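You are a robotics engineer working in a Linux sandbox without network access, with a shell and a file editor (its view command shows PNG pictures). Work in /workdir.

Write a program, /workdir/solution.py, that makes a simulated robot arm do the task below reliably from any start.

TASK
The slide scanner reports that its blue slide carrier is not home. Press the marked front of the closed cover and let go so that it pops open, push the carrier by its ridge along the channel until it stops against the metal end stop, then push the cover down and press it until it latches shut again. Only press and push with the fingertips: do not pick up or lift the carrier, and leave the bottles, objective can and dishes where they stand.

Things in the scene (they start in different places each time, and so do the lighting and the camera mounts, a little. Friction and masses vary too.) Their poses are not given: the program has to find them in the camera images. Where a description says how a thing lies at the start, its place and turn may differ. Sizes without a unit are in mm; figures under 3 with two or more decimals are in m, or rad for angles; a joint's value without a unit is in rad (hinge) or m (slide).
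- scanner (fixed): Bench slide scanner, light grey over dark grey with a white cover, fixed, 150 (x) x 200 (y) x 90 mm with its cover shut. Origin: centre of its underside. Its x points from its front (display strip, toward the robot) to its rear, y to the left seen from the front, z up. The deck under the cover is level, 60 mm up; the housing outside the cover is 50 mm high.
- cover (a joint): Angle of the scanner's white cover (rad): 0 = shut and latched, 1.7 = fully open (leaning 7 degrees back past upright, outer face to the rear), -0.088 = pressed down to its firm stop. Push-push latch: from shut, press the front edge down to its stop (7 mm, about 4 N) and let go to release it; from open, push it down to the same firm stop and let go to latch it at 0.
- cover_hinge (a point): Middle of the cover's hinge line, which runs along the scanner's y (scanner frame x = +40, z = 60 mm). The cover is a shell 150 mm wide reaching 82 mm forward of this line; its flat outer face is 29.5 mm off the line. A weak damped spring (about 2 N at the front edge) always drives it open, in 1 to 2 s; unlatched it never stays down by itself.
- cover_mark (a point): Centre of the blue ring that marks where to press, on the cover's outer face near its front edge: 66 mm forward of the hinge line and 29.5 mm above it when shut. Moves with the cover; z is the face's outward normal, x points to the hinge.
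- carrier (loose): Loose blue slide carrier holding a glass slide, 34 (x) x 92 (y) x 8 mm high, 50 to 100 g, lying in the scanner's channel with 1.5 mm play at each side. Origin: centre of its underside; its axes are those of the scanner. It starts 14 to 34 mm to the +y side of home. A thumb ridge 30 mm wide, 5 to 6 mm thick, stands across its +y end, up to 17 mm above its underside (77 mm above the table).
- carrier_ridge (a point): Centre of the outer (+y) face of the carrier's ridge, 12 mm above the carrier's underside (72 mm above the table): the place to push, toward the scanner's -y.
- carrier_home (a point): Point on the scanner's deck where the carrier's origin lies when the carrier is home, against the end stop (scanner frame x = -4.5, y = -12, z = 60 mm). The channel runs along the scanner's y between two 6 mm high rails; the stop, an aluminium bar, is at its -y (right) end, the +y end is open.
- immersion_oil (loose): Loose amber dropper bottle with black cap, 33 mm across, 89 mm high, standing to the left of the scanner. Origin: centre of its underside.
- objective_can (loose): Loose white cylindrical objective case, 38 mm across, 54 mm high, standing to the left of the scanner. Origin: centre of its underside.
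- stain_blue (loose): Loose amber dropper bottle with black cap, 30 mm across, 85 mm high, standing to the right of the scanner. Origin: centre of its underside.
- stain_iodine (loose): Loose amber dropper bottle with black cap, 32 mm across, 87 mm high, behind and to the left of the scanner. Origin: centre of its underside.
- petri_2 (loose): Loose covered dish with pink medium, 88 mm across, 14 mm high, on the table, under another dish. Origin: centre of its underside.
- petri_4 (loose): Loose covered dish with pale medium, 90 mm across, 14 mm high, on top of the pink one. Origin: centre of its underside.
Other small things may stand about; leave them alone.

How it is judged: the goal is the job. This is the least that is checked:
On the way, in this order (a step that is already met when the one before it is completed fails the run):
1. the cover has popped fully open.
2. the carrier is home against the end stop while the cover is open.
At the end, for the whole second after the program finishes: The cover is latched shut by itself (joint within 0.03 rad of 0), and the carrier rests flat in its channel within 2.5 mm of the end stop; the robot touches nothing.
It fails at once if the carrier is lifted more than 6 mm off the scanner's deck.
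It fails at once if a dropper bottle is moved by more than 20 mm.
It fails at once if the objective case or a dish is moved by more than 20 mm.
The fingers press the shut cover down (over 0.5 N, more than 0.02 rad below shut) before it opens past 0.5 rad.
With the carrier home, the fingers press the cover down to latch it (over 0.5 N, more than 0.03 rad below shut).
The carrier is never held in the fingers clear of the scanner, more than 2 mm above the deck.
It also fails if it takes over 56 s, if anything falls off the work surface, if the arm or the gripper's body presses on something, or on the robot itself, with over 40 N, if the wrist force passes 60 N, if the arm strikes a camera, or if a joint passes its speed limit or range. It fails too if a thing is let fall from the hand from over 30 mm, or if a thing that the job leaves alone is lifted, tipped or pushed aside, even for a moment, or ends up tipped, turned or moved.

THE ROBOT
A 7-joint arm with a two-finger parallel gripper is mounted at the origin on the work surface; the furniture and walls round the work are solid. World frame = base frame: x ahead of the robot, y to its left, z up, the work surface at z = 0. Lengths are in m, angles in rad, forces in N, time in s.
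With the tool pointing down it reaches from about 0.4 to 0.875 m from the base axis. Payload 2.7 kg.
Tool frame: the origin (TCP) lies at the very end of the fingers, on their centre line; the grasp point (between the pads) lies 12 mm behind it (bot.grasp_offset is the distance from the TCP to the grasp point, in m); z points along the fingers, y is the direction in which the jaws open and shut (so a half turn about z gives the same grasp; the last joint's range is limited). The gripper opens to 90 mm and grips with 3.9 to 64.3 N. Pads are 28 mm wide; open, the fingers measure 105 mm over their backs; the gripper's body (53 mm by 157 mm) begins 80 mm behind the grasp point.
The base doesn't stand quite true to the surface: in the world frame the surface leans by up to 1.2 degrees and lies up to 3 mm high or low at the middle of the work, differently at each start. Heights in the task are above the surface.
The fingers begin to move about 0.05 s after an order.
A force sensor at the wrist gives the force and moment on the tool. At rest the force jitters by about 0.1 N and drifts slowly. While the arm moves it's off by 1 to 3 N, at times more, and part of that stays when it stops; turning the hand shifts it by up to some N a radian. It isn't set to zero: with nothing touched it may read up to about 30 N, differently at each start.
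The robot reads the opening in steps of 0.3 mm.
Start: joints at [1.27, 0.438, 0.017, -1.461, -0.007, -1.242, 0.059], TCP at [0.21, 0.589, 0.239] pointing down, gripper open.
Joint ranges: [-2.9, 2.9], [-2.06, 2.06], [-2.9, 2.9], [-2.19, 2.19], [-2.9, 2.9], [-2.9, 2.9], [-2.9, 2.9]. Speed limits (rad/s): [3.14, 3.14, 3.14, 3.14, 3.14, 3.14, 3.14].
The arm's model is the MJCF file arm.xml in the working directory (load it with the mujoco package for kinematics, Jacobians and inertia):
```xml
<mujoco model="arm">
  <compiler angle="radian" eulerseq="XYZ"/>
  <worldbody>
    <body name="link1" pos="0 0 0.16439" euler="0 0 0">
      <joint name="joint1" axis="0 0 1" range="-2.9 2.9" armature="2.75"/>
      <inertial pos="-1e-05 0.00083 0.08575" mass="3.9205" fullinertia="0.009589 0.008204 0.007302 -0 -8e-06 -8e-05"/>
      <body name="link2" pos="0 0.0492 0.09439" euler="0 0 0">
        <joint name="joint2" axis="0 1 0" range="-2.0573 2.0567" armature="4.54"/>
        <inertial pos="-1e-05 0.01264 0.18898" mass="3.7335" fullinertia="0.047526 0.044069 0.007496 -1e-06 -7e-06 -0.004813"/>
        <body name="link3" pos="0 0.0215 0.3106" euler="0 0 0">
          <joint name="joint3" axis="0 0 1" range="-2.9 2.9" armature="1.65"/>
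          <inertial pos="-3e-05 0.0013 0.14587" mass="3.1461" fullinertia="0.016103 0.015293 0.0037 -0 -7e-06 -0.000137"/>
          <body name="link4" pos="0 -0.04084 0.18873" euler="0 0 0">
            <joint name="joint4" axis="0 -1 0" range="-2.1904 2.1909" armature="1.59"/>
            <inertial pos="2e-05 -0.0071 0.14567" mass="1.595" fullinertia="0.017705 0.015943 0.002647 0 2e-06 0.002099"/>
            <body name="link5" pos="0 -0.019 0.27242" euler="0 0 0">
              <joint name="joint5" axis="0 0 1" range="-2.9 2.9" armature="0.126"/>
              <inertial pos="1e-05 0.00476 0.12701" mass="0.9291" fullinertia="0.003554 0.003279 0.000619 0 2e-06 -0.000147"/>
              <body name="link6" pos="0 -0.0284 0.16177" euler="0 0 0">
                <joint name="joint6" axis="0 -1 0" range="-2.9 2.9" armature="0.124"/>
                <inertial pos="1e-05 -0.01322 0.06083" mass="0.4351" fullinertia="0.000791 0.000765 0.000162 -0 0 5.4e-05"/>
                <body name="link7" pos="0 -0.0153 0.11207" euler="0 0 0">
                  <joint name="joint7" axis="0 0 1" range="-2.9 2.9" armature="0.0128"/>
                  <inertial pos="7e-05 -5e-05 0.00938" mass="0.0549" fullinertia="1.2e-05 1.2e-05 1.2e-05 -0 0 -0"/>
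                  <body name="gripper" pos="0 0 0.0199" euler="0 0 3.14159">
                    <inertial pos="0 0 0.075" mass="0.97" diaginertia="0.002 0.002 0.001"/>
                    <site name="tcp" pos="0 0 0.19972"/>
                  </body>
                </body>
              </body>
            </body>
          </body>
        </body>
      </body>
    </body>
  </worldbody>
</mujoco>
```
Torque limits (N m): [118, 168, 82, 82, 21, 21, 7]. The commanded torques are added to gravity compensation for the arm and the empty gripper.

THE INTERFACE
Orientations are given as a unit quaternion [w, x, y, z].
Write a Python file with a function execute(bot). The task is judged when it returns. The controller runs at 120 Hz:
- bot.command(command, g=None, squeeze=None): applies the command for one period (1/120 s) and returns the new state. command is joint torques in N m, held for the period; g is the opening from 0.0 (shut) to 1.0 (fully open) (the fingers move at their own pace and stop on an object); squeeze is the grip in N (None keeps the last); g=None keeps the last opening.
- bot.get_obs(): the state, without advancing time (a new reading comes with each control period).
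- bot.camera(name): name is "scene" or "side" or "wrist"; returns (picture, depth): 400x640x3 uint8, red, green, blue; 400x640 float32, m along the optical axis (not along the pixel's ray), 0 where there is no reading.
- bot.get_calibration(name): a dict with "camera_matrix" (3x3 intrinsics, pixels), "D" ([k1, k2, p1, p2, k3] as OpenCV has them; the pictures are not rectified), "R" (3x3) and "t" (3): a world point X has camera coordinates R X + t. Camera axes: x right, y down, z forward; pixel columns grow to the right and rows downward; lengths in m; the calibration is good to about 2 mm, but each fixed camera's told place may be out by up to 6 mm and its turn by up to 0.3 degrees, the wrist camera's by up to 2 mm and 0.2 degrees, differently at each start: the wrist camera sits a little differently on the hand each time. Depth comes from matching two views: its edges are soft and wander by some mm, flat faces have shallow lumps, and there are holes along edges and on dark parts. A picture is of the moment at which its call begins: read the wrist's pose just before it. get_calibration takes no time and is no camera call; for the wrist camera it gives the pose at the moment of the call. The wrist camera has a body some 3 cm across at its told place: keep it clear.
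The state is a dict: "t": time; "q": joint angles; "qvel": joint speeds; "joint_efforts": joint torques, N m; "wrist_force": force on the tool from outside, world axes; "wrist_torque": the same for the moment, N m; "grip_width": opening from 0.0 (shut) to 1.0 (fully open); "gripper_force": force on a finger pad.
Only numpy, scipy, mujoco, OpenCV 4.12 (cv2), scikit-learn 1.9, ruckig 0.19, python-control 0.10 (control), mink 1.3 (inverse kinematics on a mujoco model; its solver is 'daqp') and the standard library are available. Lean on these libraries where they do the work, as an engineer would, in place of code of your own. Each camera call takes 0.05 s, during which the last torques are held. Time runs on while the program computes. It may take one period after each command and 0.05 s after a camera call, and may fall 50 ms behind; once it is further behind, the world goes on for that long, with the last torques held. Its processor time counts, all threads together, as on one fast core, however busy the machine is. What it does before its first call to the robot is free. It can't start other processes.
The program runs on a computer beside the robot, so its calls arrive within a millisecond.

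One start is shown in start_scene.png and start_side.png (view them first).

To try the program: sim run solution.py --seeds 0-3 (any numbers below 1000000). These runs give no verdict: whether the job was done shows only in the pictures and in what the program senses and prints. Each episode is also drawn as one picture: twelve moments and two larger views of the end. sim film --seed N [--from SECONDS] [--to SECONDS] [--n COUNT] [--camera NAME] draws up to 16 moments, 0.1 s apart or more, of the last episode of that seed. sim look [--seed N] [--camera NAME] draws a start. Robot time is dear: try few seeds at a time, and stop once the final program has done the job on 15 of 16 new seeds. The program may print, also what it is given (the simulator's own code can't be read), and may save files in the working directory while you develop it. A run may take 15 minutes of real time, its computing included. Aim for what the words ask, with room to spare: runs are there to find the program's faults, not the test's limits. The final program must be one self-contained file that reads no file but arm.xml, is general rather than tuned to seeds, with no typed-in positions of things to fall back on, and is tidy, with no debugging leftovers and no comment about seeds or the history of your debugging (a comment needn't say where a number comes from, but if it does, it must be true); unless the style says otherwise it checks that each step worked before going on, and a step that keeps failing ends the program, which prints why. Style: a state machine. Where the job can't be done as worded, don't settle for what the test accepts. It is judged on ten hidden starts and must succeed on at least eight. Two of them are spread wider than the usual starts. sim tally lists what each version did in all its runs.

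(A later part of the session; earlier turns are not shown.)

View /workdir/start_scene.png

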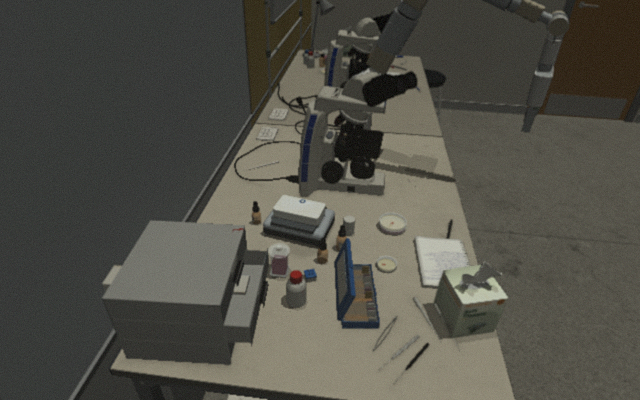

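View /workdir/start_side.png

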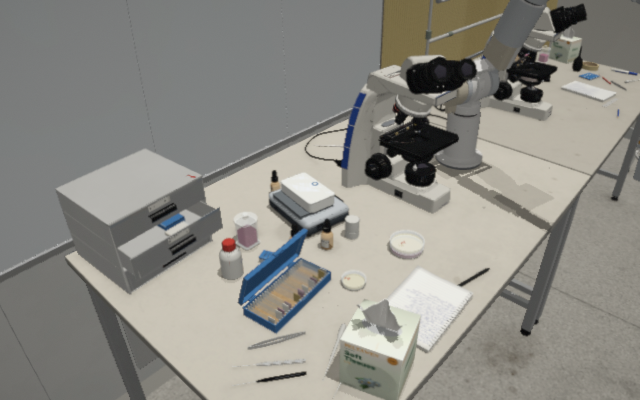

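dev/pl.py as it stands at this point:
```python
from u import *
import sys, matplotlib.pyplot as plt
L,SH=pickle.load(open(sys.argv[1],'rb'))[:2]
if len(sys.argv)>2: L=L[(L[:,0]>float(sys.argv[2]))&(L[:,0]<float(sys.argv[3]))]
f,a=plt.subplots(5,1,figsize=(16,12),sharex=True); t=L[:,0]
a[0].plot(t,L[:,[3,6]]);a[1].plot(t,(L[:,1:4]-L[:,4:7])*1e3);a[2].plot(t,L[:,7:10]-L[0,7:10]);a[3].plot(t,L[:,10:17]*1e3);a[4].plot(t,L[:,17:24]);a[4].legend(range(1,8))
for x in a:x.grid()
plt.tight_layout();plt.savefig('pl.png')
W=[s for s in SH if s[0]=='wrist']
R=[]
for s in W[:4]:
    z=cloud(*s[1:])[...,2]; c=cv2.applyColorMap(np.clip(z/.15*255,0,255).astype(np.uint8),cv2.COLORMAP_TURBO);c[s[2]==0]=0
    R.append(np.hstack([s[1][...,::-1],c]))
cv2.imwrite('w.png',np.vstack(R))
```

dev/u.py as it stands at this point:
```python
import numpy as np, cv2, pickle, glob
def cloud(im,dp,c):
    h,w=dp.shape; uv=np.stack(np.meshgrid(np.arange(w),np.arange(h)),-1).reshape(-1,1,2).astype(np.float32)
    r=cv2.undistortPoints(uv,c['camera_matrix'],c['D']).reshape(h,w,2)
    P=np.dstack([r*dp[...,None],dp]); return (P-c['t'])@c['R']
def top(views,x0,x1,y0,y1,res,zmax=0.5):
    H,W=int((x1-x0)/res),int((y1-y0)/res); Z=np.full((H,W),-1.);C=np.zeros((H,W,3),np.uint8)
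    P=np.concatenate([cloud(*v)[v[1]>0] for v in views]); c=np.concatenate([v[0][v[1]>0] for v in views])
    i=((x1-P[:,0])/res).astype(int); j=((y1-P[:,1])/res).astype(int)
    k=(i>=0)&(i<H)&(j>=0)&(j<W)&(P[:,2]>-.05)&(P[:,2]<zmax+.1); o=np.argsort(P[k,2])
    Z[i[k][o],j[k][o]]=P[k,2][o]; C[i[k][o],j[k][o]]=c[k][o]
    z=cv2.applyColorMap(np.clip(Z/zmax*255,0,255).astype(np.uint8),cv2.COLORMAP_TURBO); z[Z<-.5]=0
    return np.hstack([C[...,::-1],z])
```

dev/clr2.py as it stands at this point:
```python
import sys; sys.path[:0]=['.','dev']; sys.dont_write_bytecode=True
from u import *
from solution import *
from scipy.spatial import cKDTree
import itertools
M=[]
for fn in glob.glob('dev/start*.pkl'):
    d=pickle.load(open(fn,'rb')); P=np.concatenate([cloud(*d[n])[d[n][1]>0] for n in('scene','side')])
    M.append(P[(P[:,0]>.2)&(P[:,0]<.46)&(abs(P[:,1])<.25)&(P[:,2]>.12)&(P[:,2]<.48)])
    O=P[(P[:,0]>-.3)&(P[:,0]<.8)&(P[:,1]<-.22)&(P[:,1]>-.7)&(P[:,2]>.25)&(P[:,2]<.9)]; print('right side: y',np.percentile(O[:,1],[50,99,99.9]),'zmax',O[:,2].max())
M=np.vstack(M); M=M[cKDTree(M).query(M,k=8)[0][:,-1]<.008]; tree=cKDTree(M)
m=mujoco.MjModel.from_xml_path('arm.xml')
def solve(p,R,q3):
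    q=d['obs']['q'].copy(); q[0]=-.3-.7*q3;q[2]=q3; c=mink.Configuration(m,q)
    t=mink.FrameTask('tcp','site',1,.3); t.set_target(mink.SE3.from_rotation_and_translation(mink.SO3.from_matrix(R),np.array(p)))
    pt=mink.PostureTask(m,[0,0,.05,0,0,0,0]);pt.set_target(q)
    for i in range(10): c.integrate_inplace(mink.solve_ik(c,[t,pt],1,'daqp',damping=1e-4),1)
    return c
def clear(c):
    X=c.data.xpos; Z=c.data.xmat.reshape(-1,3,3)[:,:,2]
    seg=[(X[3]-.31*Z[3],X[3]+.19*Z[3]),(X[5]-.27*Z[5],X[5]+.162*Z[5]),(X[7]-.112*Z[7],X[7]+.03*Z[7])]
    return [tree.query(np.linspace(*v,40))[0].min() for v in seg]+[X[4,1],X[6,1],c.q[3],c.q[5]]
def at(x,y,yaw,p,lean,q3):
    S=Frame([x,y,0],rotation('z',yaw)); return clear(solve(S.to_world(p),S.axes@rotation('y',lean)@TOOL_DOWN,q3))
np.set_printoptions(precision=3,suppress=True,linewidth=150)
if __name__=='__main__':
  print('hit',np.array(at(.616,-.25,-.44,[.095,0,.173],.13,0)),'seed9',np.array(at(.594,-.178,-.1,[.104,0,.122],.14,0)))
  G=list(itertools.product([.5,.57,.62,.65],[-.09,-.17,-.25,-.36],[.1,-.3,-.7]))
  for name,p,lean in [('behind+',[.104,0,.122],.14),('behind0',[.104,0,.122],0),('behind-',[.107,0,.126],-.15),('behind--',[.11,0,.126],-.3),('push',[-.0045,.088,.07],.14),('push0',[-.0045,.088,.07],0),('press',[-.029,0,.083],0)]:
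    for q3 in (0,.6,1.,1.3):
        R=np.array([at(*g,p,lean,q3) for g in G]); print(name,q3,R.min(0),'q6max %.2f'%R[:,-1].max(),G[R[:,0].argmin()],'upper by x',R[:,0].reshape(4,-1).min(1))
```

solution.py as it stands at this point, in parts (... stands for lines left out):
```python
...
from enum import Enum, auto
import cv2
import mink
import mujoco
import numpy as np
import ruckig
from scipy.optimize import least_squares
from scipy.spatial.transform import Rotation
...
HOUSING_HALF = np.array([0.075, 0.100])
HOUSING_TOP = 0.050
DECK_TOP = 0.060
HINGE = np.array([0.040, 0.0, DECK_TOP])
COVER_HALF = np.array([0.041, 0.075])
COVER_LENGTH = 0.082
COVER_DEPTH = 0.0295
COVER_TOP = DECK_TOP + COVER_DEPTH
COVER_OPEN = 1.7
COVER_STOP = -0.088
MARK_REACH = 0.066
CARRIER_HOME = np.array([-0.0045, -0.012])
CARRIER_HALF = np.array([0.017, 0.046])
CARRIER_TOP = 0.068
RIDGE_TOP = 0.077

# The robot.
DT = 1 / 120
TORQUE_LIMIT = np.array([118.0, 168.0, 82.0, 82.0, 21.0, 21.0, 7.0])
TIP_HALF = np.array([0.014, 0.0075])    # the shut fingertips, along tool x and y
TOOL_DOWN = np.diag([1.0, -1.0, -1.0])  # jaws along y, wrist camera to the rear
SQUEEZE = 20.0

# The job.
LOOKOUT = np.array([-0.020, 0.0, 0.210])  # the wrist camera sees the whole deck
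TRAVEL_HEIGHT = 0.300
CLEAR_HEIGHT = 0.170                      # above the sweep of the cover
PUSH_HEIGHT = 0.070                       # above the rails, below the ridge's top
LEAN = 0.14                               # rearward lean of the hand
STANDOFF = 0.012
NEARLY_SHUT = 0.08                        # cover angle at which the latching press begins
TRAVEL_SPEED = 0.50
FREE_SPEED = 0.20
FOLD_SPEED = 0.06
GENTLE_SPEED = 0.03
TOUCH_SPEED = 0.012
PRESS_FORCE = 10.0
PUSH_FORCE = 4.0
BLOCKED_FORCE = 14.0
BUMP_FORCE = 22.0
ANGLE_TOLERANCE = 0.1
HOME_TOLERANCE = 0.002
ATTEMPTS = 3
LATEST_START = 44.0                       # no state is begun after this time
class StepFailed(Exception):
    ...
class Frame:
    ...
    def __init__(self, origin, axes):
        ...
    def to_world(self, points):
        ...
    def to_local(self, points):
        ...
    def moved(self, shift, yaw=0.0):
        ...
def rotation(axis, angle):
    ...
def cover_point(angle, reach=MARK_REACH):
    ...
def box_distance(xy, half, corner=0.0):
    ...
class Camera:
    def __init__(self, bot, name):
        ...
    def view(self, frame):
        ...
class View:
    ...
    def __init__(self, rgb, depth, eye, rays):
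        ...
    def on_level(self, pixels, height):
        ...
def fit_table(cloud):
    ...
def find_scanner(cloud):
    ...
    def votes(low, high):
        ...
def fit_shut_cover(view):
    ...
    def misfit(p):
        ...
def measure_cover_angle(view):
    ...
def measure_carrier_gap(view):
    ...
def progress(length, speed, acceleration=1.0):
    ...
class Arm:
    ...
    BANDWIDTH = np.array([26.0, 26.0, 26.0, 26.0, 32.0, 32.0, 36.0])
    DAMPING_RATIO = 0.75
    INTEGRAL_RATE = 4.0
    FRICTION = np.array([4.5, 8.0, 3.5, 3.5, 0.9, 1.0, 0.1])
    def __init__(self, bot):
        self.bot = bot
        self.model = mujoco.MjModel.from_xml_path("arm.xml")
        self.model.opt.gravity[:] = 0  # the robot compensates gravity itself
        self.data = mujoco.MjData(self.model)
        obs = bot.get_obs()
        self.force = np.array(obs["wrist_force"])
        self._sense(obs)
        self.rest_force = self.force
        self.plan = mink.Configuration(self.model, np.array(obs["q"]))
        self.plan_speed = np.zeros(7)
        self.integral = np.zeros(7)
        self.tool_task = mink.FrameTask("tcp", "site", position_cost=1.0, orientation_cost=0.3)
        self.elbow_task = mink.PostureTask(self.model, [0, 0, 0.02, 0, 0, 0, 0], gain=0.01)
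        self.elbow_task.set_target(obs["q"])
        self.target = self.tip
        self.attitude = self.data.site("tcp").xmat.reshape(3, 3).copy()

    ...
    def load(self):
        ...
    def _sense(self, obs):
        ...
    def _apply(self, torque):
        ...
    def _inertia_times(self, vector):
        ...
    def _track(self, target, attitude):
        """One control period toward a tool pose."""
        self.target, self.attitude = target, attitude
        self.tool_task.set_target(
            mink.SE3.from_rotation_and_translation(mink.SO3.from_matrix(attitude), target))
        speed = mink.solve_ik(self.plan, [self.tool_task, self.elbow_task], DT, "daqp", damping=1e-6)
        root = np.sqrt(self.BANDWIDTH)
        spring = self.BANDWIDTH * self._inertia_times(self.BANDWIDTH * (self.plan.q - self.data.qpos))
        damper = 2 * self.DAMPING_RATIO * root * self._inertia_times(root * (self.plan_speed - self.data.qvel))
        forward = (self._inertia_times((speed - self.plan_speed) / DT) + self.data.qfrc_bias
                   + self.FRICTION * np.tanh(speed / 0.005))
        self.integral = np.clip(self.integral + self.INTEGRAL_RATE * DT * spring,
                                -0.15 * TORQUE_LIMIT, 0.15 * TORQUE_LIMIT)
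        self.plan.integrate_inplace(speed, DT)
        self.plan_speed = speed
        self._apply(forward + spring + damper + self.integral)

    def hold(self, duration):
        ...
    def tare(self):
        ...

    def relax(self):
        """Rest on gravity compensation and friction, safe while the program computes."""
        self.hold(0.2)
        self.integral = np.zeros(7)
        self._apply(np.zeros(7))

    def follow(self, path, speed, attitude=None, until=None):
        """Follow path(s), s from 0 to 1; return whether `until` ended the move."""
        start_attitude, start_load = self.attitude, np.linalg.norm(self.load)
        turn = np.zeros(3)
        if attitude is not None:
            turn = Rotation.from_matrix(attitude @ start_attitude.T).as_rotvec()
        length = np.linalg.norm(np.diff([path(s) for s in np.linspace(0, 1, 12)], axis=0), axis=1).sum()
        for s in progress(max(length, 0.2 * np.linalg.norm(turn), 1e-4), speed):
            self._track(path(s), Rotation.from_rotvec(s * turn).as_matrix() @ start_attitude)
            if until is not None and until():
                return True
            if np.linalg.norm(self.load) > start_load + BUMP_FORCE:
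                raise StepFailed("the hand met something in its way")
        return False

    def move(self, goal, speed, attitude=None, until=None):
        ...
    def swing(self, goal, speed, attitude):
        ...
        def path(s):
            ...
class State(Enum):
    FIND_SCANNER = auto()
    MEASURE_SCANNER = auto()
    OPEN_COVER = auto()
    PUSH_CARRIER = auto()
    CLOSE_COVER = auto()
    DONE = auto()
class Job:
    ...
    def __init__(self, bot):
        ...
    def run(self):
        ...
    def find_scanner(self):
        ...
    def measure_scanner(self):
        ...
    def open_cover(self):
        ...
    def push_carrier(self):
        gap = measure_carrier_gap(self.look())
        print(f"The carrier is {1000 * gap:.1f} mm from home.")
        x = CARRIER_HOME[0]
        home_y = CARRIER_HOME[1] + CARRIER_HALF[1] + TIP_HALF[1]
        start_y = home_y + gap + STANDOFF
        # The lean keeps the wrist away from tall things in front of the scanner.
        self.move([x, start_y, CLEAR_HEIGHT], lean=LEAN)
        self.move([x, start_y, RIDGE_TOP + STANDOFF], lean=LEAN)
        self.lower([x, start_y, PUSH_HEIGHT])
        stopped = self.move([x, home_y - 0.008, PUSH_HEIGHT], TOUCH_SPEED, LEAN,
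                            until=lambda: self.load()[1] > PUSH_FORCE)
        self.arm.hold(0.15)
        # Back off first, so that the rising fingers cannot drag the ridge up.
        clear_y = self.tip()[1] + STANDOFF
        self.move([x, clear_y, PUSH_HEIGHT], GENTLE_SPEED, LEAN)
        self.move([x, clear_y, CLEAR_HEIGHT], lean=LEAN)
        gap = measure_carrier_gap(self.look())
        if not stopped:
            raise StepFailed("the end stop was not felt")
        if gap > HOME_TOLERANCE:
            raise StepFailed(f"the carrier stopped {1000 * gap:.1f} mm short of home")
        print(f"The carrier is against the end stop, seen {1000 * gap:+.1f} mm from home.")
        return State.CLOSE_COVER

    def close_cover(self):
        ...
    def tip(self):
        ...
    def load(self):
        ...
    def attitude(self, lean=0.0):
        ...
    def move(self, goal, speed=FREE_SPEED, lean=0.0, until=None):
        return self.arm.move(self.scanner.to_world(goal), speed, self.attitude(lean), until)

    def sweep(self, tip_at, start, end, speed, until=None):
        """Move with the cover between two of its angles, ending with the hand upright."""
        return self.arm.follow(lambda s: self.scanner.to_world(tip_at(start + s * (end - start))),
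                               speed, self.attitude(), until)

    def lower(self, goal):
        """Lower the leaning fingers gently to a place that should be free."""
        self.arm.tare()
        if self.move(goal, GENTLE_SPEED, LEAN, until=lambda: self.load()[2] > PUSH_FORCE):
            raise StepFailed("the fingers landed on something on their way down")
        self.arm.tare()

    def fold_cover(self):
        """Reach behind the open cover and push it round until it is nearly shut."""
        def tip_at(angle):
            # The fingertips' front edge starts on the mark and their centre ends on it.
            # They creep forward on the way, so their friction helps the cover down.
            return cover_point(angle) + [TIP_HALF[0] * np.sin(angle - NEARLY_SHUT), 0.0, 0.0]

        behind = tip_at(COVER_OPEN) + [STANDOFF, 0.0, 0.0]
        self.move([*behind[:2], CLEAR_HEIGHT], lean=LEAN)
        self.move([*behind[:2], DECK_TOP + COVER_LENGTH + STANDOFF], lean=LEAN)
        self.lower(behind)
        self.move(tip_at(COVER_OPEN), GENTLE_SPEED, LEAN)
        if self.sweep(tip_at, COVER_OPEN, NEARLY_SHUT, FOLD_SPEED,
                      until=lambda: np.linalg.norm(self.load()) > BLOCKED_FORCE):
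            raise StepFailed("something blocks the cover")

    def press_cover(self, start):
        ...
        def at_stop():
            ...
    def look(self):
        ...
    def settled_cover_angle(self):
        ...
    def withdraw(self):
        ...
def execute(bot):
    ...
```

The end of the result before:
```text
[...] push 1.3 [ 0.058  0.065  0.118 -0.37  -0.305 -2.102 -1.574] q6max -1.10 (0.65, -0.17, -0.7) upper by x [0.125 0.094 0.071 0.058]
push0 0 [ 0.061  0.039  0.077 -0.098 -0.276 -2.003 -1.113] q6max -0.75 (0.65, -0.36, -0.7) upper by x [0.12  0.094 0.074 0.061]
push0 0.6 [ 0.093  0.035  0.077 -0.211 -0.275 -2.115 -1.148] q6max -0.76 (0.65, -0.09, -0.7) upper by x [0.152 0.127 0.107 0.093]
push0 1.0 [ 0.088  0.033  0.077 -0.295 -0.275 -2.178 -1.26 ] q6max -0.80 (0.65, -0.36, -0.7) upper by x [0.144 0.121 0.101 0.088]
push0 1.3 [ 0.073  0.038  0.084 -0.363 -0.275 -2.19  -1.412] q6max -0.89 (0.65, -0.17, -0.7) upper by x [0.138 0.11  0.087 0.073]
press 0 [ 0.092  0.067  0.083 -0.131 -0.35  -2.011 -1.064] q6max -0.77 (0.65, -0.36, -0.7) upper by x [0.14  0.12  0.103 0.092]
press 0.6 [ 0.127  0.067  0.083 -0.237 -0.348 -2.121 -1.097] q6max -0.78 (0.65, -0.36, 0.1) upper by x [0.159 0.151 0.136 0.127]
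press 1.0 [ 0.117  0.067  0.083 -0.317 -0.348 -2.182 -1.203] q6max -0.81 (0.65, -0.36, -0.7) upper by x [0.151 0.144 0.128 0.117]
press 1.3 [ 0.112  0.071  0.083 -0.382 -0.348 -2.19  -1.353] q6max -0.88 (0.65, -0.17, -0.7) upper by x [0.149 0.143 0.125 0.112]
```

```bash
cd /workdir; python - <<'E'
s=open('solution.py').read()
def rep(a,b):
    global s
    assert s.count(a)==1,a
    s=s.replace(a,b)
def between(a,b,new):
    global s
    i,j=s.index(a),s.index(b); s=s[:i]+new+s[j:]
rep("LEAN = 0.14                               # rearward lean of the hand\n","")
rep("SQUEEZE = 20.0\n","""HAND_LENGTH = 0.332                     # from the wrist joint to the fingertips
SQUEEZE = 20.0

# The posture. The arm works over a microscope: a long reach brings the upper
# arm down on it, a short one the forearm. A positive lean is toward the rear.
SWIVEL = 0.55       # joint 3: puts the elbow on the microscope's low side
WRIST_REACH = 0.58  # from the base axis, where both links have room
PUSH_LEAN_MAX = 0.14
FOLD_LEAN = -0.25
""")
rep("""[0, 0, 0.02, 0, 0, 0, 0], gain=0.01)
        self.elbow_task.set_target(obs["q"])
""","""cost=[0, 0, 0.01, 0, 0, 0, 0])
        self.limits = [mink.ConfigurationLimit(self.model, min_distance_from_limits=0.05)]
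        self.swivel = obs["q"][2]
""")
rep("""        speed = mink.solve_ik(self.plan, [self.tool_task, self.elbow_task], DT, "daqp", damping=1e-6)
""","""        self.elbow_task.set_target([0, 0, self.swivel, 0, 0, 0, 0])
        speed = mink.solve_ik(self.plan, [self.tool_task, self.elbow_task], DT, "daqp",
                              damping=1e-6, limits=self.limits)
""")
between("    def follow(self","        turn = np.zeros(3)",'''    def follow(self, path, speed, attitude=None, until=None):
        """Follow path(s), s from 0 to 1; return whether `until` ended the move.

        On the way the hand turns to `attitude` and the elbow to its working swivel.
        """
        start_attitude, start_swivel = self.attitude, self.swivel
        start_load = np.linalg.norm(self.load)
''')
rep("""            self._track(path(s), Rot""","""            self.swivel = start_swivel + s * (SWIVEL - start_swivel)
            self._track(path(s), Rot""")
between("        # The lean keeps the wrist","        gap = measure_carrier_gap(self.look())\n        if not",'''        reach = np.linalg.norm(self.scanner.to_world([x, start_y, 0.0])[:2])
        lean = np.clip((WRIST_REACH - reach) / HAND_LENGTH, -PUSH_LEAN_MAX, PUSH_LEAN_MAX)
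        self.move([x, start_y, CLEAR_HEIGHT], lean=lean)
        self.move([x, start_y, RIDGE_TOP + STANDOFF], lean=lean)
        self.lower([x, start_y, PUSH_HEIGHT], lean)
        stopped = self.move([x, home_y - 0.008, PUSH_HEIGHT], TOUCH_SPEED, lean,
                            until=lambda: self.load()[1] > PUSH_FORCE)
        self.arm.hold(0.15)
        # Back off first, so that the rising fingers cannot drag the ridge up.
        clear_y = self.tip()[1] + STANDOFF
        self.move([x, clear_y, PUSH_HEIGHT], GENTLE_SPEED, lean)
        self.move([x, clear_y, CLEAR_HEIGHT], lean=lean)
''')
between("        behind = tip_at(COVER_OPEN)","        if self.sweep(tip_at, COVER_OPEN",'''        behind = tip_at(COVER_OPEN) + [1.5 * STANDOFF, 0.0, 0.0]
        self.move([*behind[:2], CLEAR_HEIGHT], lean=FOLD_LEAN)
        self.move([*behind[:2], DECK_TOP + COVER_LENGTH + STANDOFF], lean=FOLD_LEAN)
        self.lower(behind, FOLD_LEAN)
        self.move(tip_at(COVER_OPEN), GENTLE_SPEED, FOLD_LEAN)
''')
rep('''    def lower(self, goal):
        """Lower the leaning fingers''','''    def lower(self, goal, lean):
        """Lower the fingers''')
rep("self.move(goal, GENTLE_SPEED, LEAN","self.move(goal, GENTLE_SPEED, lean")
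open('solution.py','w').write(s)
E
grep -n "LEAN" solution.py
cat > dev/kin.py <<'E'
exec(open('dev/clr2.py').read().split("if __name__")[0])
import solution as so, io, contextlib
from multiprocessing import Pool
O=P[(P[:,2]>.105)&(P[:,2]<.7)&((P[:,0]>.7)|(P[:,1]<-.5))&(P[:,0]<1.2)&(P[:,0]>-.3)]; O=O[cKDTree(O).query(O,k=5)[0][:,-1]<.015]
allt=cKDTree(np.vstack([M,O]))
body=np.array(list(itertools.product([-.027,.027],np.linspace(-.079,.079,5),[-.092,-.14,-.19])))
fing=np.array(list(itertools.product([-.014,.014],[-.008,.008],[0,-.04])))
class Bot:
    def __init__(s): s.q=d['obs']['q'].copy(); s.n=0; s.R=[]; s.job=None; s.v=0
    def get_obs(s): return dict(t=s.n/120,q=s.q,qvel=np.zeros(7),wrist_force=s.f())
    def f(s):
        j=s.job
        if j is None or j.scanner is None: return np.zeros(3)
        p=j.scanner.to_local(j.arm.target)
        if abs(p[1])<.01 and p[2]<.084: return np.array([0,0,15.])
        if p[2]<.075 and p[1]<.042: return j.scanner.axes[:,1]*6
        return np.zeros(3)
    def get_calibration(s,n): return d['side'][2]
    def camera(s,n): return d['side'][:2]
    def command(s,*a,**k):
        c=s.job.arm.plan; s.v=max(s.v,abs(c.q-s.q).max()*120); s.q=c.q; s.n+=1
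        if s.n%12==0:
            t=c.data.site('tcp'); R=t.xmat.reshape(3,3); dist=lambda X:allt.query(X@R.T+t.xpos)[0].min()
            s.R.append(clear(c)[:6]+[dist(body),dist(fing),dist(np.array([[.077,.01,-.179]])),-np.linalg.norm(t.xpos-s.job.arm.target)*1e3])
        return s.get_obs()
def go(g):
    b=Bot(); j=b.job=so.Job(b); ang=iter([0,1.7,1.7,1.7,0,0]); gap=iter([.034,0])
    so.find_scanner=lambda c:Frame([g[0],g[1],0],rotation('z',g[2])); so.fit_shut_cover=lambda v:(np.zeros(3),0)
    so.measure_cover_angle=lambda v:next(ang); so.measure_carrier_gap=lambda v:next(gap)
    with contextlib.redirect_stdout(io.StringIO()) as o: j.run()
    return g,np.min(b.R,0),round(b.v,2),'Done' in o.getvalue()
G=[(.5,-.09,.15),(.49,-.12,0),(.51,-.12,-.4),(.5,-.2,0),(.51,-.23,-.6),(.46,-.36,-.7),(.46,-.36,0),(.57,-.2,-.3),(.62,-.25,-.44),(.65,-.09,.15),(.65,-.09,-.7),(.65,-.25,-.3),(.65,-.37,.15),(.65,-.37,-.7),(.55,-.38,-.75)]
print('upper fore wrist elbow_y wrist_y q4 body finger cam -ikerr')
for r in Pool(4).map(go,G): print(*r)
E
python dev/kin.py | grep -v right
```

```text
47:PUSH_LEAN_MAX = 0.14
48:FOLD_LEAN = -0.25
463:        lean = np.clip((WRIST_REACH - reach) / HAND_LENGTH, -PUSH_LEAN_MAX, PUSH_LEAN_MAX)
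526:        self.move([*behind[:2], CLEAR_HEIGHT], lean=FOLD_LEAN)
527:        self.move([*behind[:2], DECK_TOP + COVER_LENGTH + STANDOFF], lean=FOLD_LEAN)
528:        self.lower(behind, FOLD_LEAN)
529:        self.move(tip_at(COVER_OPEN), GENTLE_SPEED, FOLD_LEAN)
upper fore wrist elbow_y wrist_y q4 body finger cam -ikerr
(0.5, -0.09, 0.15) [ 0.159  0.062  0.099 -0.069 -0.095 -2.107  0.033  0.059  0.165 -0.004] 1.02 True
(0.49, -0.12, 0) [ 0.158  0.074  0.081 -0.081 -0.133 -2.117  0.029  0.045  0.149 -0.005] 1.01 True
(0.51, -0.12, -0.4) [ 0.145  0.098  0.105 -0.094 -0.128 -2.072  0.022  0.071  0.158 -0.004] 1.01 True
(0.5, -0.2, 0) [ 0.153  0.122  0.089 -0.12  -0.217 -2.032  0.038  0.044  0.16  -0.004] 0.99 True
(0.51, -0.23, -0.6) [ 0.149  0.138  0.108 -0.144 -0.242 -1.985  0.061  0.065  0.179 -0.004] 0.99 True
(0.46, -0.36, -0.7) [ 0.159  0.169  0.165 -0.198 -0.371 -1.924  0.049  0.097  0.085 -0.004] 0.96 True
(0.46, -0.36, 0) [ 0.158  0.16   0.136 -0.191 -0.371 -1.908  0.037  0.083  0.148 -0.005] 0.96 True
(0.57, -0.2, -0.3) [ 0.146  0.133  0.154 -0.141 -0.193 -1.885  0.107  0.113  0.183 -0.004] 1.0 True
(0.62, -0.25, -0.44) [ 0.132  0.172  0.198 -0.175 -0.247 -1.77   0.093  0.087  0.154 -0.006] 0.95 True
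(0.65, -0.09, 0.15) [ 0.117  0.099  0.175 -0.101 -0.079 -1.861  0.098  0.047  0.159 -0.006] 0.99 True
(0.65, -0.09, -0.7) [ 0.108  0.125  0.195 -0.11  -0.093 -1.728  0.05   0.034  0.152 -0.008] 0.99 True
(0.65, -0.25, -0.3) [ 0.123  0.179  0.214 -0.177 -0.243 -1.703  0.074  0.064  0.131 -0.006] 0.93 True
(0.65, -0.37, 0.15) [ 0.114  0.19   0.238 -0.233 -0.359 -1.66   0.066  0.021  0.129 -0.007] 0.87 True
(0.65, -0.37, -0.7) [ 0.11   0.19   0.238 -0.236 -0.373 -1.511  0.04   0.071  0.076 -0.006] 0.87 True
(0.55, -0.38, -0.75) [ 0.142  0.188  0.194 -0.23  -0.384 -1.758  0.03   0.068  0.06  -0.007] 0.93 True
```

```bash
cd /workdir; cat solution.py dev/wrap.py > dev/run2.py; sim run dev/run2.py --seeds 102; sim film --seed 102 --from 16 --to 28.5 --n 6 --camera side; cp $(ls -t pics/* | head -1) dev/film.png; cd dev; python pl.py $(ls -t r_*.pkl | head -1)
```

View /workdir/dev/pl.png

View /workdir/dev/film.png

```text
seed 102: ran (31.06 s, 0.31 s of it while the program computed)
  peaks (forces smoothed over 0.04 s; joint_speed as a share of its limit): {'wrist_N': 14.5, 'joint_speed': 0.3}
  printed:
       fit_shut_cover [ 0.0004  0.0031 -0.0009  0.0261]
       fit_shut_cover [-0.0001  0.0001 -0.      0.0001]
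       press_cover [0.0849]
    The cover is open, seen at 1.68 rad.
    The carrier is 23.1 mm from home.
       contact at [-4.  41.2 70.1]
    The carrier is against the end stop, seen +0.3 mm from home.
       press_cover [0.0834]
    The cover stays shut, seen at +0.00 rad.
    Done: the carrier is home and the cover is latched.
    dev/r_621_247.pkl yaw -0.41
seed 102 drawn, picture: /workdir/pics/film_15_102.png
1 run
picture: /workdir/pics/part_2_102.png
```

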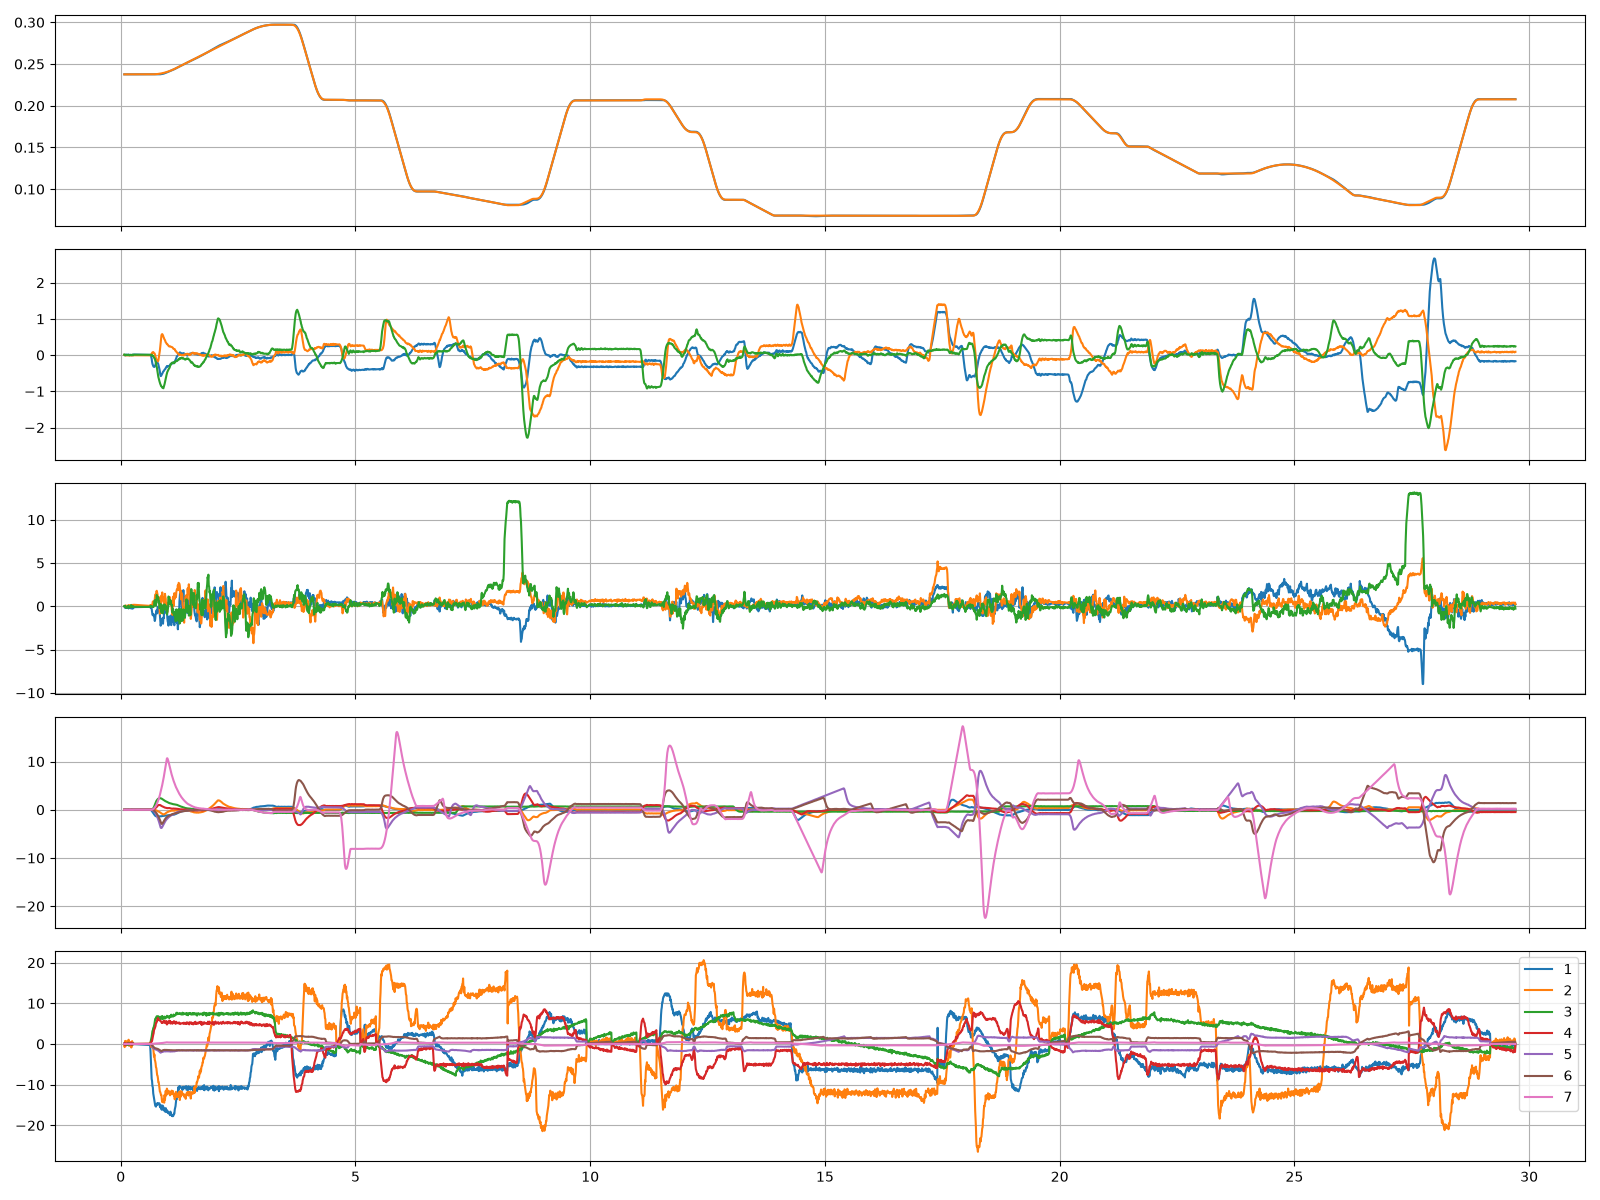

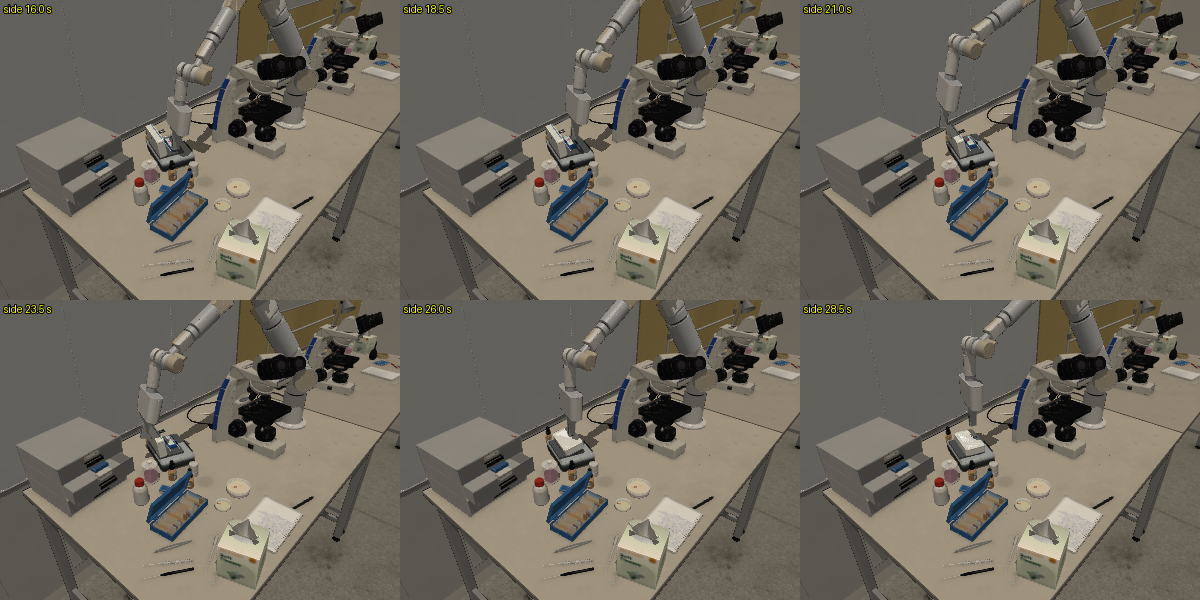

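```bash
cd /workdir; sed -n 1,72p solution.py; sim run solution.py --seeds 200-204
```

```text
"""Open the slide scanner, push its carrier home and latch the cover again.

The fixed cameras find the scanner and the wrist camera measures it closely.
The shut fingertips do all the work: each press or push ends on the wrist
force, and a picture confirms its result before the next state begins.
Units are m, rad, N and s. Places are in the scanner's frame unless noted.
"""
from enum import Enum, auto

import cv2
import mink
import mujoco
import numpy as np
import ruckig
from scipy.optimize import least_squares
from scipy.spatial.transform import Rotation

# The scanner.
HOUSING_HALF = np.array([0.075, 0.100])
HOUSING_TOP = 0.050
DECK_TOP = 0.060
HINGE = np.array([0.040, 0.0, DECK_TOP])
COVER_HALF = np.array([0.041, 0.075])
COVER_LENGTH = 0.082
COVER_DEPTH = 0.0295
COVER_TOP = DECK_TOP + COVER_DEPTH
COVER_OPEN = 1.7
COVER_STOP = -0.088
MARK_REACH = 0.066
CARRIER_HOME = np.array([-0.0045, -0.012])
CARRIER_HALF = np.array([0.017, 0.046])
CARRIER_TOP = 0.068
RIDGE_TOP = 0.077

# The robot.
DT = 1 / 120
TORQUE_LIMIT = np.array([118.0, 168.0, 82.0, 82.0, 21.0, 21.0, 7.0])
TIP_HALF = np.array([0.014, 0.0075])    # the shut fingertips, along tool x and y
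TOOL_DOWN = np.diag([1.0, -1.0, -1.0])  # jaws along y, wrist camera to the rear
HAND_LENGTH = 0.332                     # from the wrist joint to the fingertips
SQUEEZE = 20.0

# The posture. The arm works over a microscope: a long reach brings the upper
# arm down on it, a short one the forearm. A positive lean is toward the rear.
SWIVEL = 0.55       # joint 3: puts the elbow on the microscope's low side
WRIST_REACH = 0.58  # from the base axis, where both links have room
PUSH_LEAN_MAX = 0.14
FOLD_LEAN = -0.25

# The job.
LOOKOUT = np.array([-0.020, 0.0, 0.210])  # the wrist camera sees the whole deck
TRAVEL_HEIGHT = 0.300
CLEAR_HEIGHT = 0.170                      # above the sweep of the cover
PUSH_HEIGHT = 0.070                       # above the rails, below the ridge's top
STANDOFF = 0.012
NEARLY_SHUT = 0.08                        # cover angle at which the latching press begins
TRAVEL_SPEED = 0.50
FREE_SPEED = 0.20
FOLD_SPEED = 0.06
GENTLE_SPEED = 0.03
TOUCH_SPEED = 0.012
PRESS_FORCE = 10.0
PUSH_FORCE = 4.0
BLOCKED_FORCE = 14.0
BUMP_FORCE = 22.0
ANGLE_TOLERANCE = 0.1
HOME_TOLERANCE = 0.002
ATTEMPTS = 3
LATEST_START = 44.0                       # no state is begun after this time


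class StepFailed(Exception):
seed 200: ran (31.32 s, 0.33 s of it while the program computed)
  peaks (forces smoothed over 0.04 s; joint_speed as a share of its limit): {'wrist_N': 15.82, 'joint_speed': 0.31}
  printed:
    The cover is open, seen at 1.70 rad.
    The carrier is 24.9 mm from home.
    The carrier is against the end stop, seen +0.0 mm from home.
    The cover stays shut, seen at +0.00 rad.
    Done: the carrier is home and the cover is latched.
seed 201: ran (31.29 s, 0.33 s of it while the program computed)
  peaks (forces smoothed over 0.04 s; joint_speed as a share of its limit): {'wrist_N': 15.71, 'joint_speed': 0.32}
  printed:
    The cover is open, seen at 1.68 rad.
    The carrier is 24.2 mm from home.
    The carrier is against the end stop, seen +0.4 mm from home.
    The cover stays shut, seen at +0.00 rad.
    Done: the carrier is home and the cover is latched.
seed 202: ran (30.92 s, 0.32 s of it while the program computed)
  peaks (forces smoothed over 0.04 s; joint_speed as a share of its limit): {'wrist_N': 14.42, 'joint_speed': 0.32}
  printed:
    The cover is open, seen at 1.68 rad.
    The carrier is 22.6 mm from home.
    The carrier is against the end stop, seen +0.2 mm from home.
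    The cover stays shut, seen at +0.00 rad.
    Done: the carrier is home and the cover is latched.
seed 203: ran (31.79 s, 0.31 s of it while the program computed)
  peaks (forces smoothed over 0.04 s; joint_speed as a share of its limit): {'wrist_N': 14.34, 'joint_speed': 0.31}
  printed:
    The cover is open, seen at 1.69 rad.
    The carrier is 31.1 mm from home.
    The carrier is against the end stop, seen +0.1 mm from home.
    The cover stays shut, seen at +0.00 rad.
    Done: the carrier is home and the cover is latched.
seed 204: ran (30.04 s, 0.25 s of it while the program computed)
  peaks (forces smoothed over 0.04 s; joint_speed as a share of its limit): {'wrist_N': 15.55, 'joint_speed': 0.32}
  printed:
    The cover is open, seen at 1.68 rad.
    The carrier is 17.5 mm from home.
    The carrier is against the end stop, seen +0.0 mm from home.
    The cover stays shut, seen at +0.00 rad.
    Done: the carrier is home and the cover is latched.
seed 200 drawn, picture: /workdir/pics/film_20_200.png
seed 201 drawn, picture: /workdir/pics/film_20_201.png
seed 202 drawn, picture: /workdir/pics/film_20_202.png
seed 203 drawn, picture: /workdir/pics/film_20_203.png
seed 204 drawn, picture: /workdir/pics/film_20_204.png
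5 run
```

```bash
cd /workdir; sim run solution.py --seeds 205-209 | grep -v drawn
```

```text
seed 205: ran (30.85 s, 0.31 s of it while the program computed)
  peaks (forces smoothed over 0.04 s; joint_speed as a share of its limit): {'wrist_N': 14.22, 'joint_speed': 0.3}
  printed:
    The cover is open, seen at 1.70 rad.
    The carrier is 15.8 mm from home.
    The carrier is against the end stop, seen -0.1 mm from home.
    The cover stays shut, seen at +0.00 rad.
    Done: the carrier is home and the cover is latched.
seed 206: ran (30.73 s, 0.35 s of it while the program computed)
  peaks (forces smoothed over 0.04 s; joint_speed as a share of its limit): {'wrist_N': 14.53, 'joint_speed': 0.31}
  printed:
    The cover is open, seen at 1.68 rad.
    The carrier is 15.6 mm from home.
    The carrier is against the end stop, seen +0.1 mm from home.
    The cover stays shut, seen at +0.00 rad.
    Done: the carrier is home and the cover is latched.
seed 207: ran (31.28 s, 0.32 s of it while the program computed)
  peaks (forces smoothed over 0.04 s; joint_speed as a share of its limit): {'wrist_N': 14.77, 'joint_speed': 0.31}
  printed:
    The cover is open, seen at 1.68 rad.
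    The carrier is 23.6 mm from home.
    The carrier is against the end stop, seen +0.2 mm from home.
    The cover stays shut, seen at +0.00 rad.
    Done: the carrier is home and the cover is latched.
seed 208: ran (32.01 s, 0.33 s of it while the program computed)
  peaks (forces smoothed over 0.04 s; joint_speed as a share of its limit): {'wrist_N': 15.33, 'joint_speed': 0.3}
  printed:
    The cover is open, seen at 1.69 rad.
    The carrier is 29.7 mm from home.
    The carrier is against the end stop, seen +0.4 mm from home.
    The cover stays shut, seen at +0.00 rad.
    Done: the carrier is home and the cover is latched.
seed 209: ran (31.83 s, 0.28 s of it while the program computed)
  peaks (forces smoothed over 0.04 s; joint_speed as a share of its limit): {'wrist_N': 15.99, 'joint_speed': 0.32}
  printed:
    The cover is open, seen at 1.68 rad.
    The carrier is 28.8 mm from home.
    The carrier is against the end stop, seen +0.6 mm from home.
    The cover stays shut, seen at +0.00 rad.
    Done: the carrier is home and the cover is latched.
5 run
```

```bash
cd /workdir; sim run solution.py --seeds 210-215 | grep -v drawn; sim tally; python -c "
import cv2,glob,numpy as np
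I=[cv2.resize(cv2.imread(glob.glob('pics/film_*_%d.png'%s)[0])[675:1025,:600],None,fx=.7,fy=.7) for s in range(200,216)]
cv2.imwrite('dev/m.png',np.vstack([np.hstack(I[i:i+4]) for i in range(0,16,4)]))"
```

View /workdir/dev/m.png

```text
seed 210: ran (30.9 s, 0.33 s of it while the program computed)
  peaks (forces smoothed over 0.04 s; joint_speed as a share of its limit): {'wrist_N': 14.96, 'joint_speed': 0.32}
  printed:
    The cover is open, seen at 1.68 rad.
    The carrier is 24.7 mm from home.
    The carrier is against the end stop, seen +0.2 mm from home.
    The cover stays shut, seen at +0.00 rad.
    Done: the carrier is home and the cover is latched.
seed 211: ran (31.92 s, 0.31 s of it while the program computed)
  peaks (forces smoothed over 0.04 s; joint_speed as a share of its limit): {'wrist_N': 16.01, 'joint_speed': 0.32}
  printed:
    The cover is open, seen at 1.68 rad.
    The carrier is 33.5 mm from home.
    The carrier is against the end stop, seen +0.0 mm from home.
    The cover stays shut, seen at +0.00 rad.
    Done: the carrier is home and the cover is latched.
seed 212: ran (31.02 s, 0.3 s of it while the program computed)
  peaks (forces smoothed over 0.04 s; joint_speed as a share of its limit): {'wrist_N': 14.23, 'joint_speed': 0.31}
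  printed:
    The cover is open, seen at 1.69 rad.
    The carrier is 16.2 mm from home.
    The carrier is against the end stop, seen -0.0 mm from home.
    The cover stays shut, seen at +0.00 rad.
    Done: the carrier is home and the cover is latched.
seed 213: ran (32.08 s, 0.33 s of it while the program computed)
  peaks (forces smoothed over 0.04 s; joint_speed as a share of its limit): {'wrist_N': 15.09, 'joint_speed': 0.31}
  printed:
    The cover is open, seen at 1.68 rad.
    The carrier is 30.1 mm from home.
    The carrier is against the end stop, seen +0.2 mm from home.
    The cover stays shut, seen at +0.00 rad.
    Done: the carrier is home and the cover is latched.
seed 214: ran (31.96 s, 0.29 s of it while the program computed)
  peaks (forces smoothed over 0.04 s; joint_speed as a share of its limit): {'wrist_N': 14.02, 'joint_speed': 0.31}
  printed:
    The cover is open, seen at 1.69 rad.
    The carrier is 30.4 mm from home.
    The carrier is against the end stop, seen +0.2 mm from home.
    The cover stays shut, seen at +0.00 rad.
    Done: the carrier is home and the cover is latched.
seed 215: ran (30.51 s, 0.28 s of it while the program computed)
  peaks (forces smoothed over 0.04 s; joint_speed as a share of its limit): {'wrist_N': 14.19, 'joint_speed': 0.3}
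  printed:
    The cover is open, seen at 1.69 rad.
    The carrier is 14.8 mm from home.
    The carrier is against the end stop, seen +0.0 mm from home.
    The cover stays shut, seen at +0.00 rad.
    Done: the carrier is home and the cover is latched.
6 run
version 1, dev/grab.py: 2 runs, on seeds 0-1; peak wrist force 0 N, highest fall 0 mm, largest shift of a thing to be left alone 0 mm
version 2, dev/run1.py: 1 runs, on seeds 1; peak wrist force 13 N, highest fall 0 mm, largest shift of a thing to be left alone 0 mm
version 3, dev/grab.py: 3 runs, on seeds 8,11,102; peak wrist force 0 N, highest fall 0 mm, largest shift of a thing to be left alone 0 mm
version 4, dev/run2.py: 1 runs, on seeds 0; peak wrist force 16 N, highest fall 0 mm, largest shift of a thing to be left alone 0 mm
version 5, dev/run2.py: 1 runs, on seeds 8; peak wrist force 12 N, highest fall 0 mm, largest shift of a thing to be left alone 0 mm
version 6, dev/fault1.py: 1 runs, on seeds 11; peak wrist force 12 N, highest fall 0 mm, largest shift of a thing to be left alone 1 mm
version 7, dev/fault2.py: 1 runs, on seeds 9; peak wrist force 12 N, highest fall 0 mm, largest shift of a thing to be left alone 1 mm
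version 8, solution.py: 4 runs, on seeds 100-103; peak wrist force 12 N, highest fall 0 mm, largest shift of a thing to be left alone 1 mm
version 9, dev/run2.py: 1 runs, on seeds 102; peak wrist force 14 N, highest fall 0 mm, largest shift of a thing to be left alone 0 mm
version 10, solution.py as it stands: 16 runs, on seeds 200-215; peak wrist force 16 N, highest fall 0 mm, largest shift of a thing to be left alone 1 mm
```

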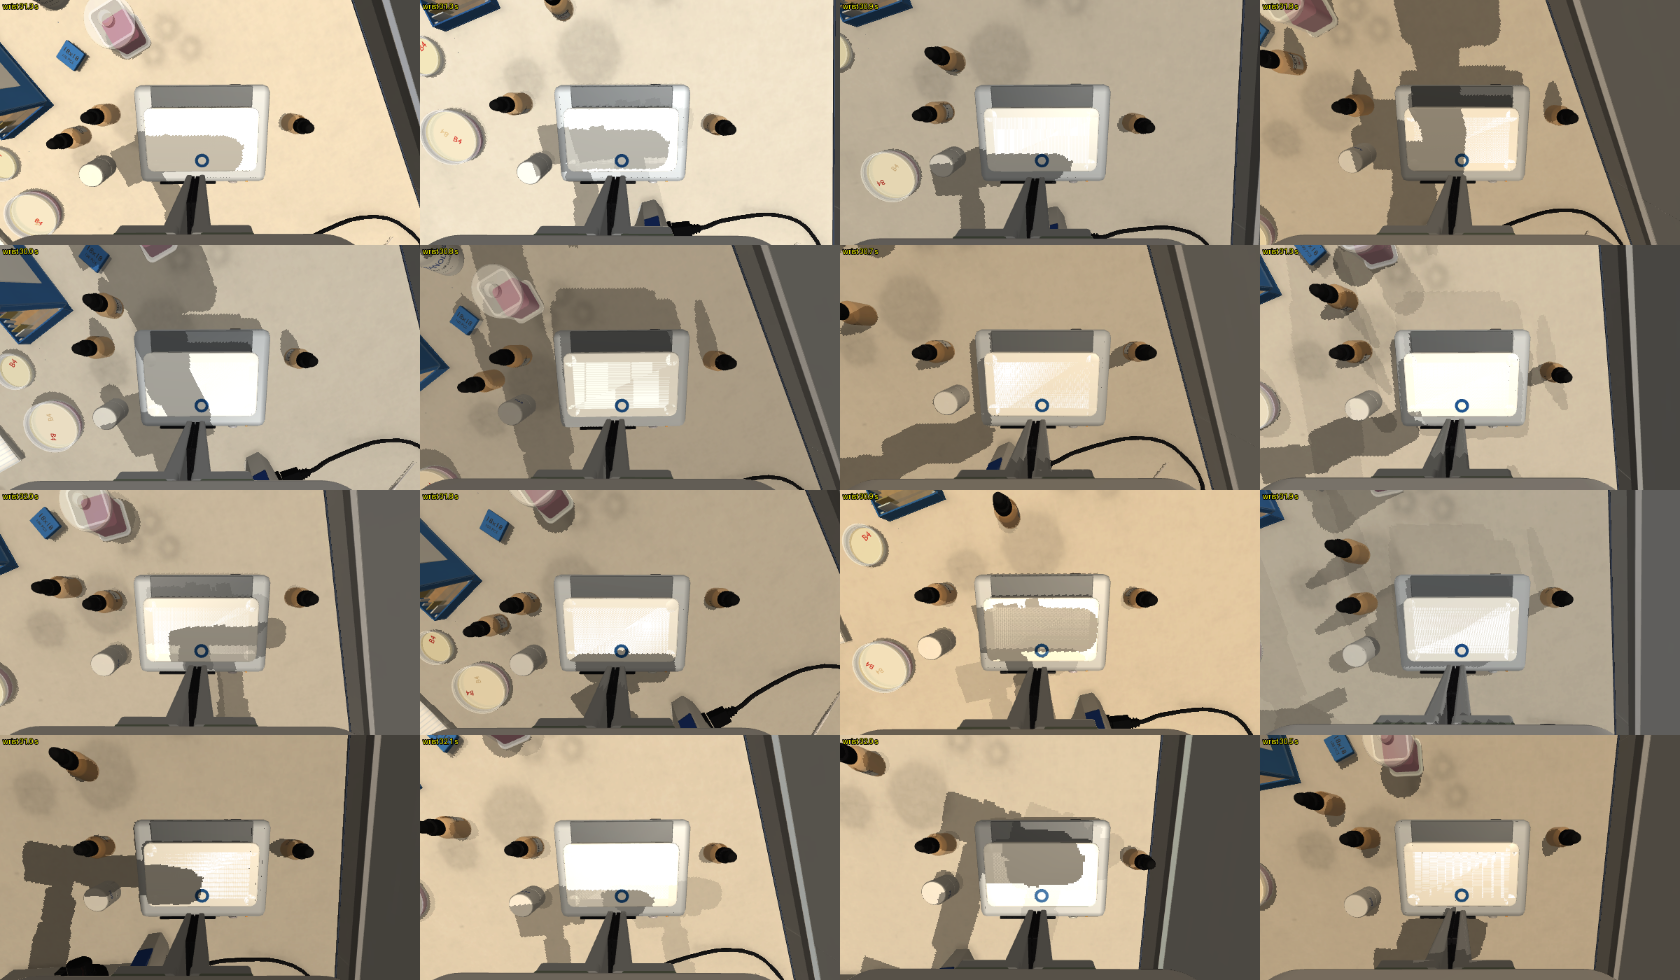

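```bash
cd /workdir/dev; python - <<'E'
from u import *
from scipy.spatial import cKDTree
for f in ('r_509_311.pkl','r_594_178.pkl'):
    L,SH,o,A=pickle.load(open(f,'rb')); s=SH[3]
    P=(cloud(*s[1:])[s[2]>0]-o)@A
    P=P[((abs(P[:,1])>.112)|(P[:,0]>.1))&(P[:,2]>.012)&(P[:,2]<.13)&(P[:,0]>-.09)]
    print(f,'closest TCP to a neighbouring thing: %.0f mm'%(1e3*cKDTree(P).query((L[:,1:4]-o)@A)[0].min()))
E
cd ..; rm -rf __pycache__; grep -n -i "seed\|debug\|pickle\|open(" solution.py
```

```text
r_509_311.pkl closest TCP to a neighbouring thing: 61 mm
r_594_178.pkl closest TCP to a neighbouring thing: 64 mm
```

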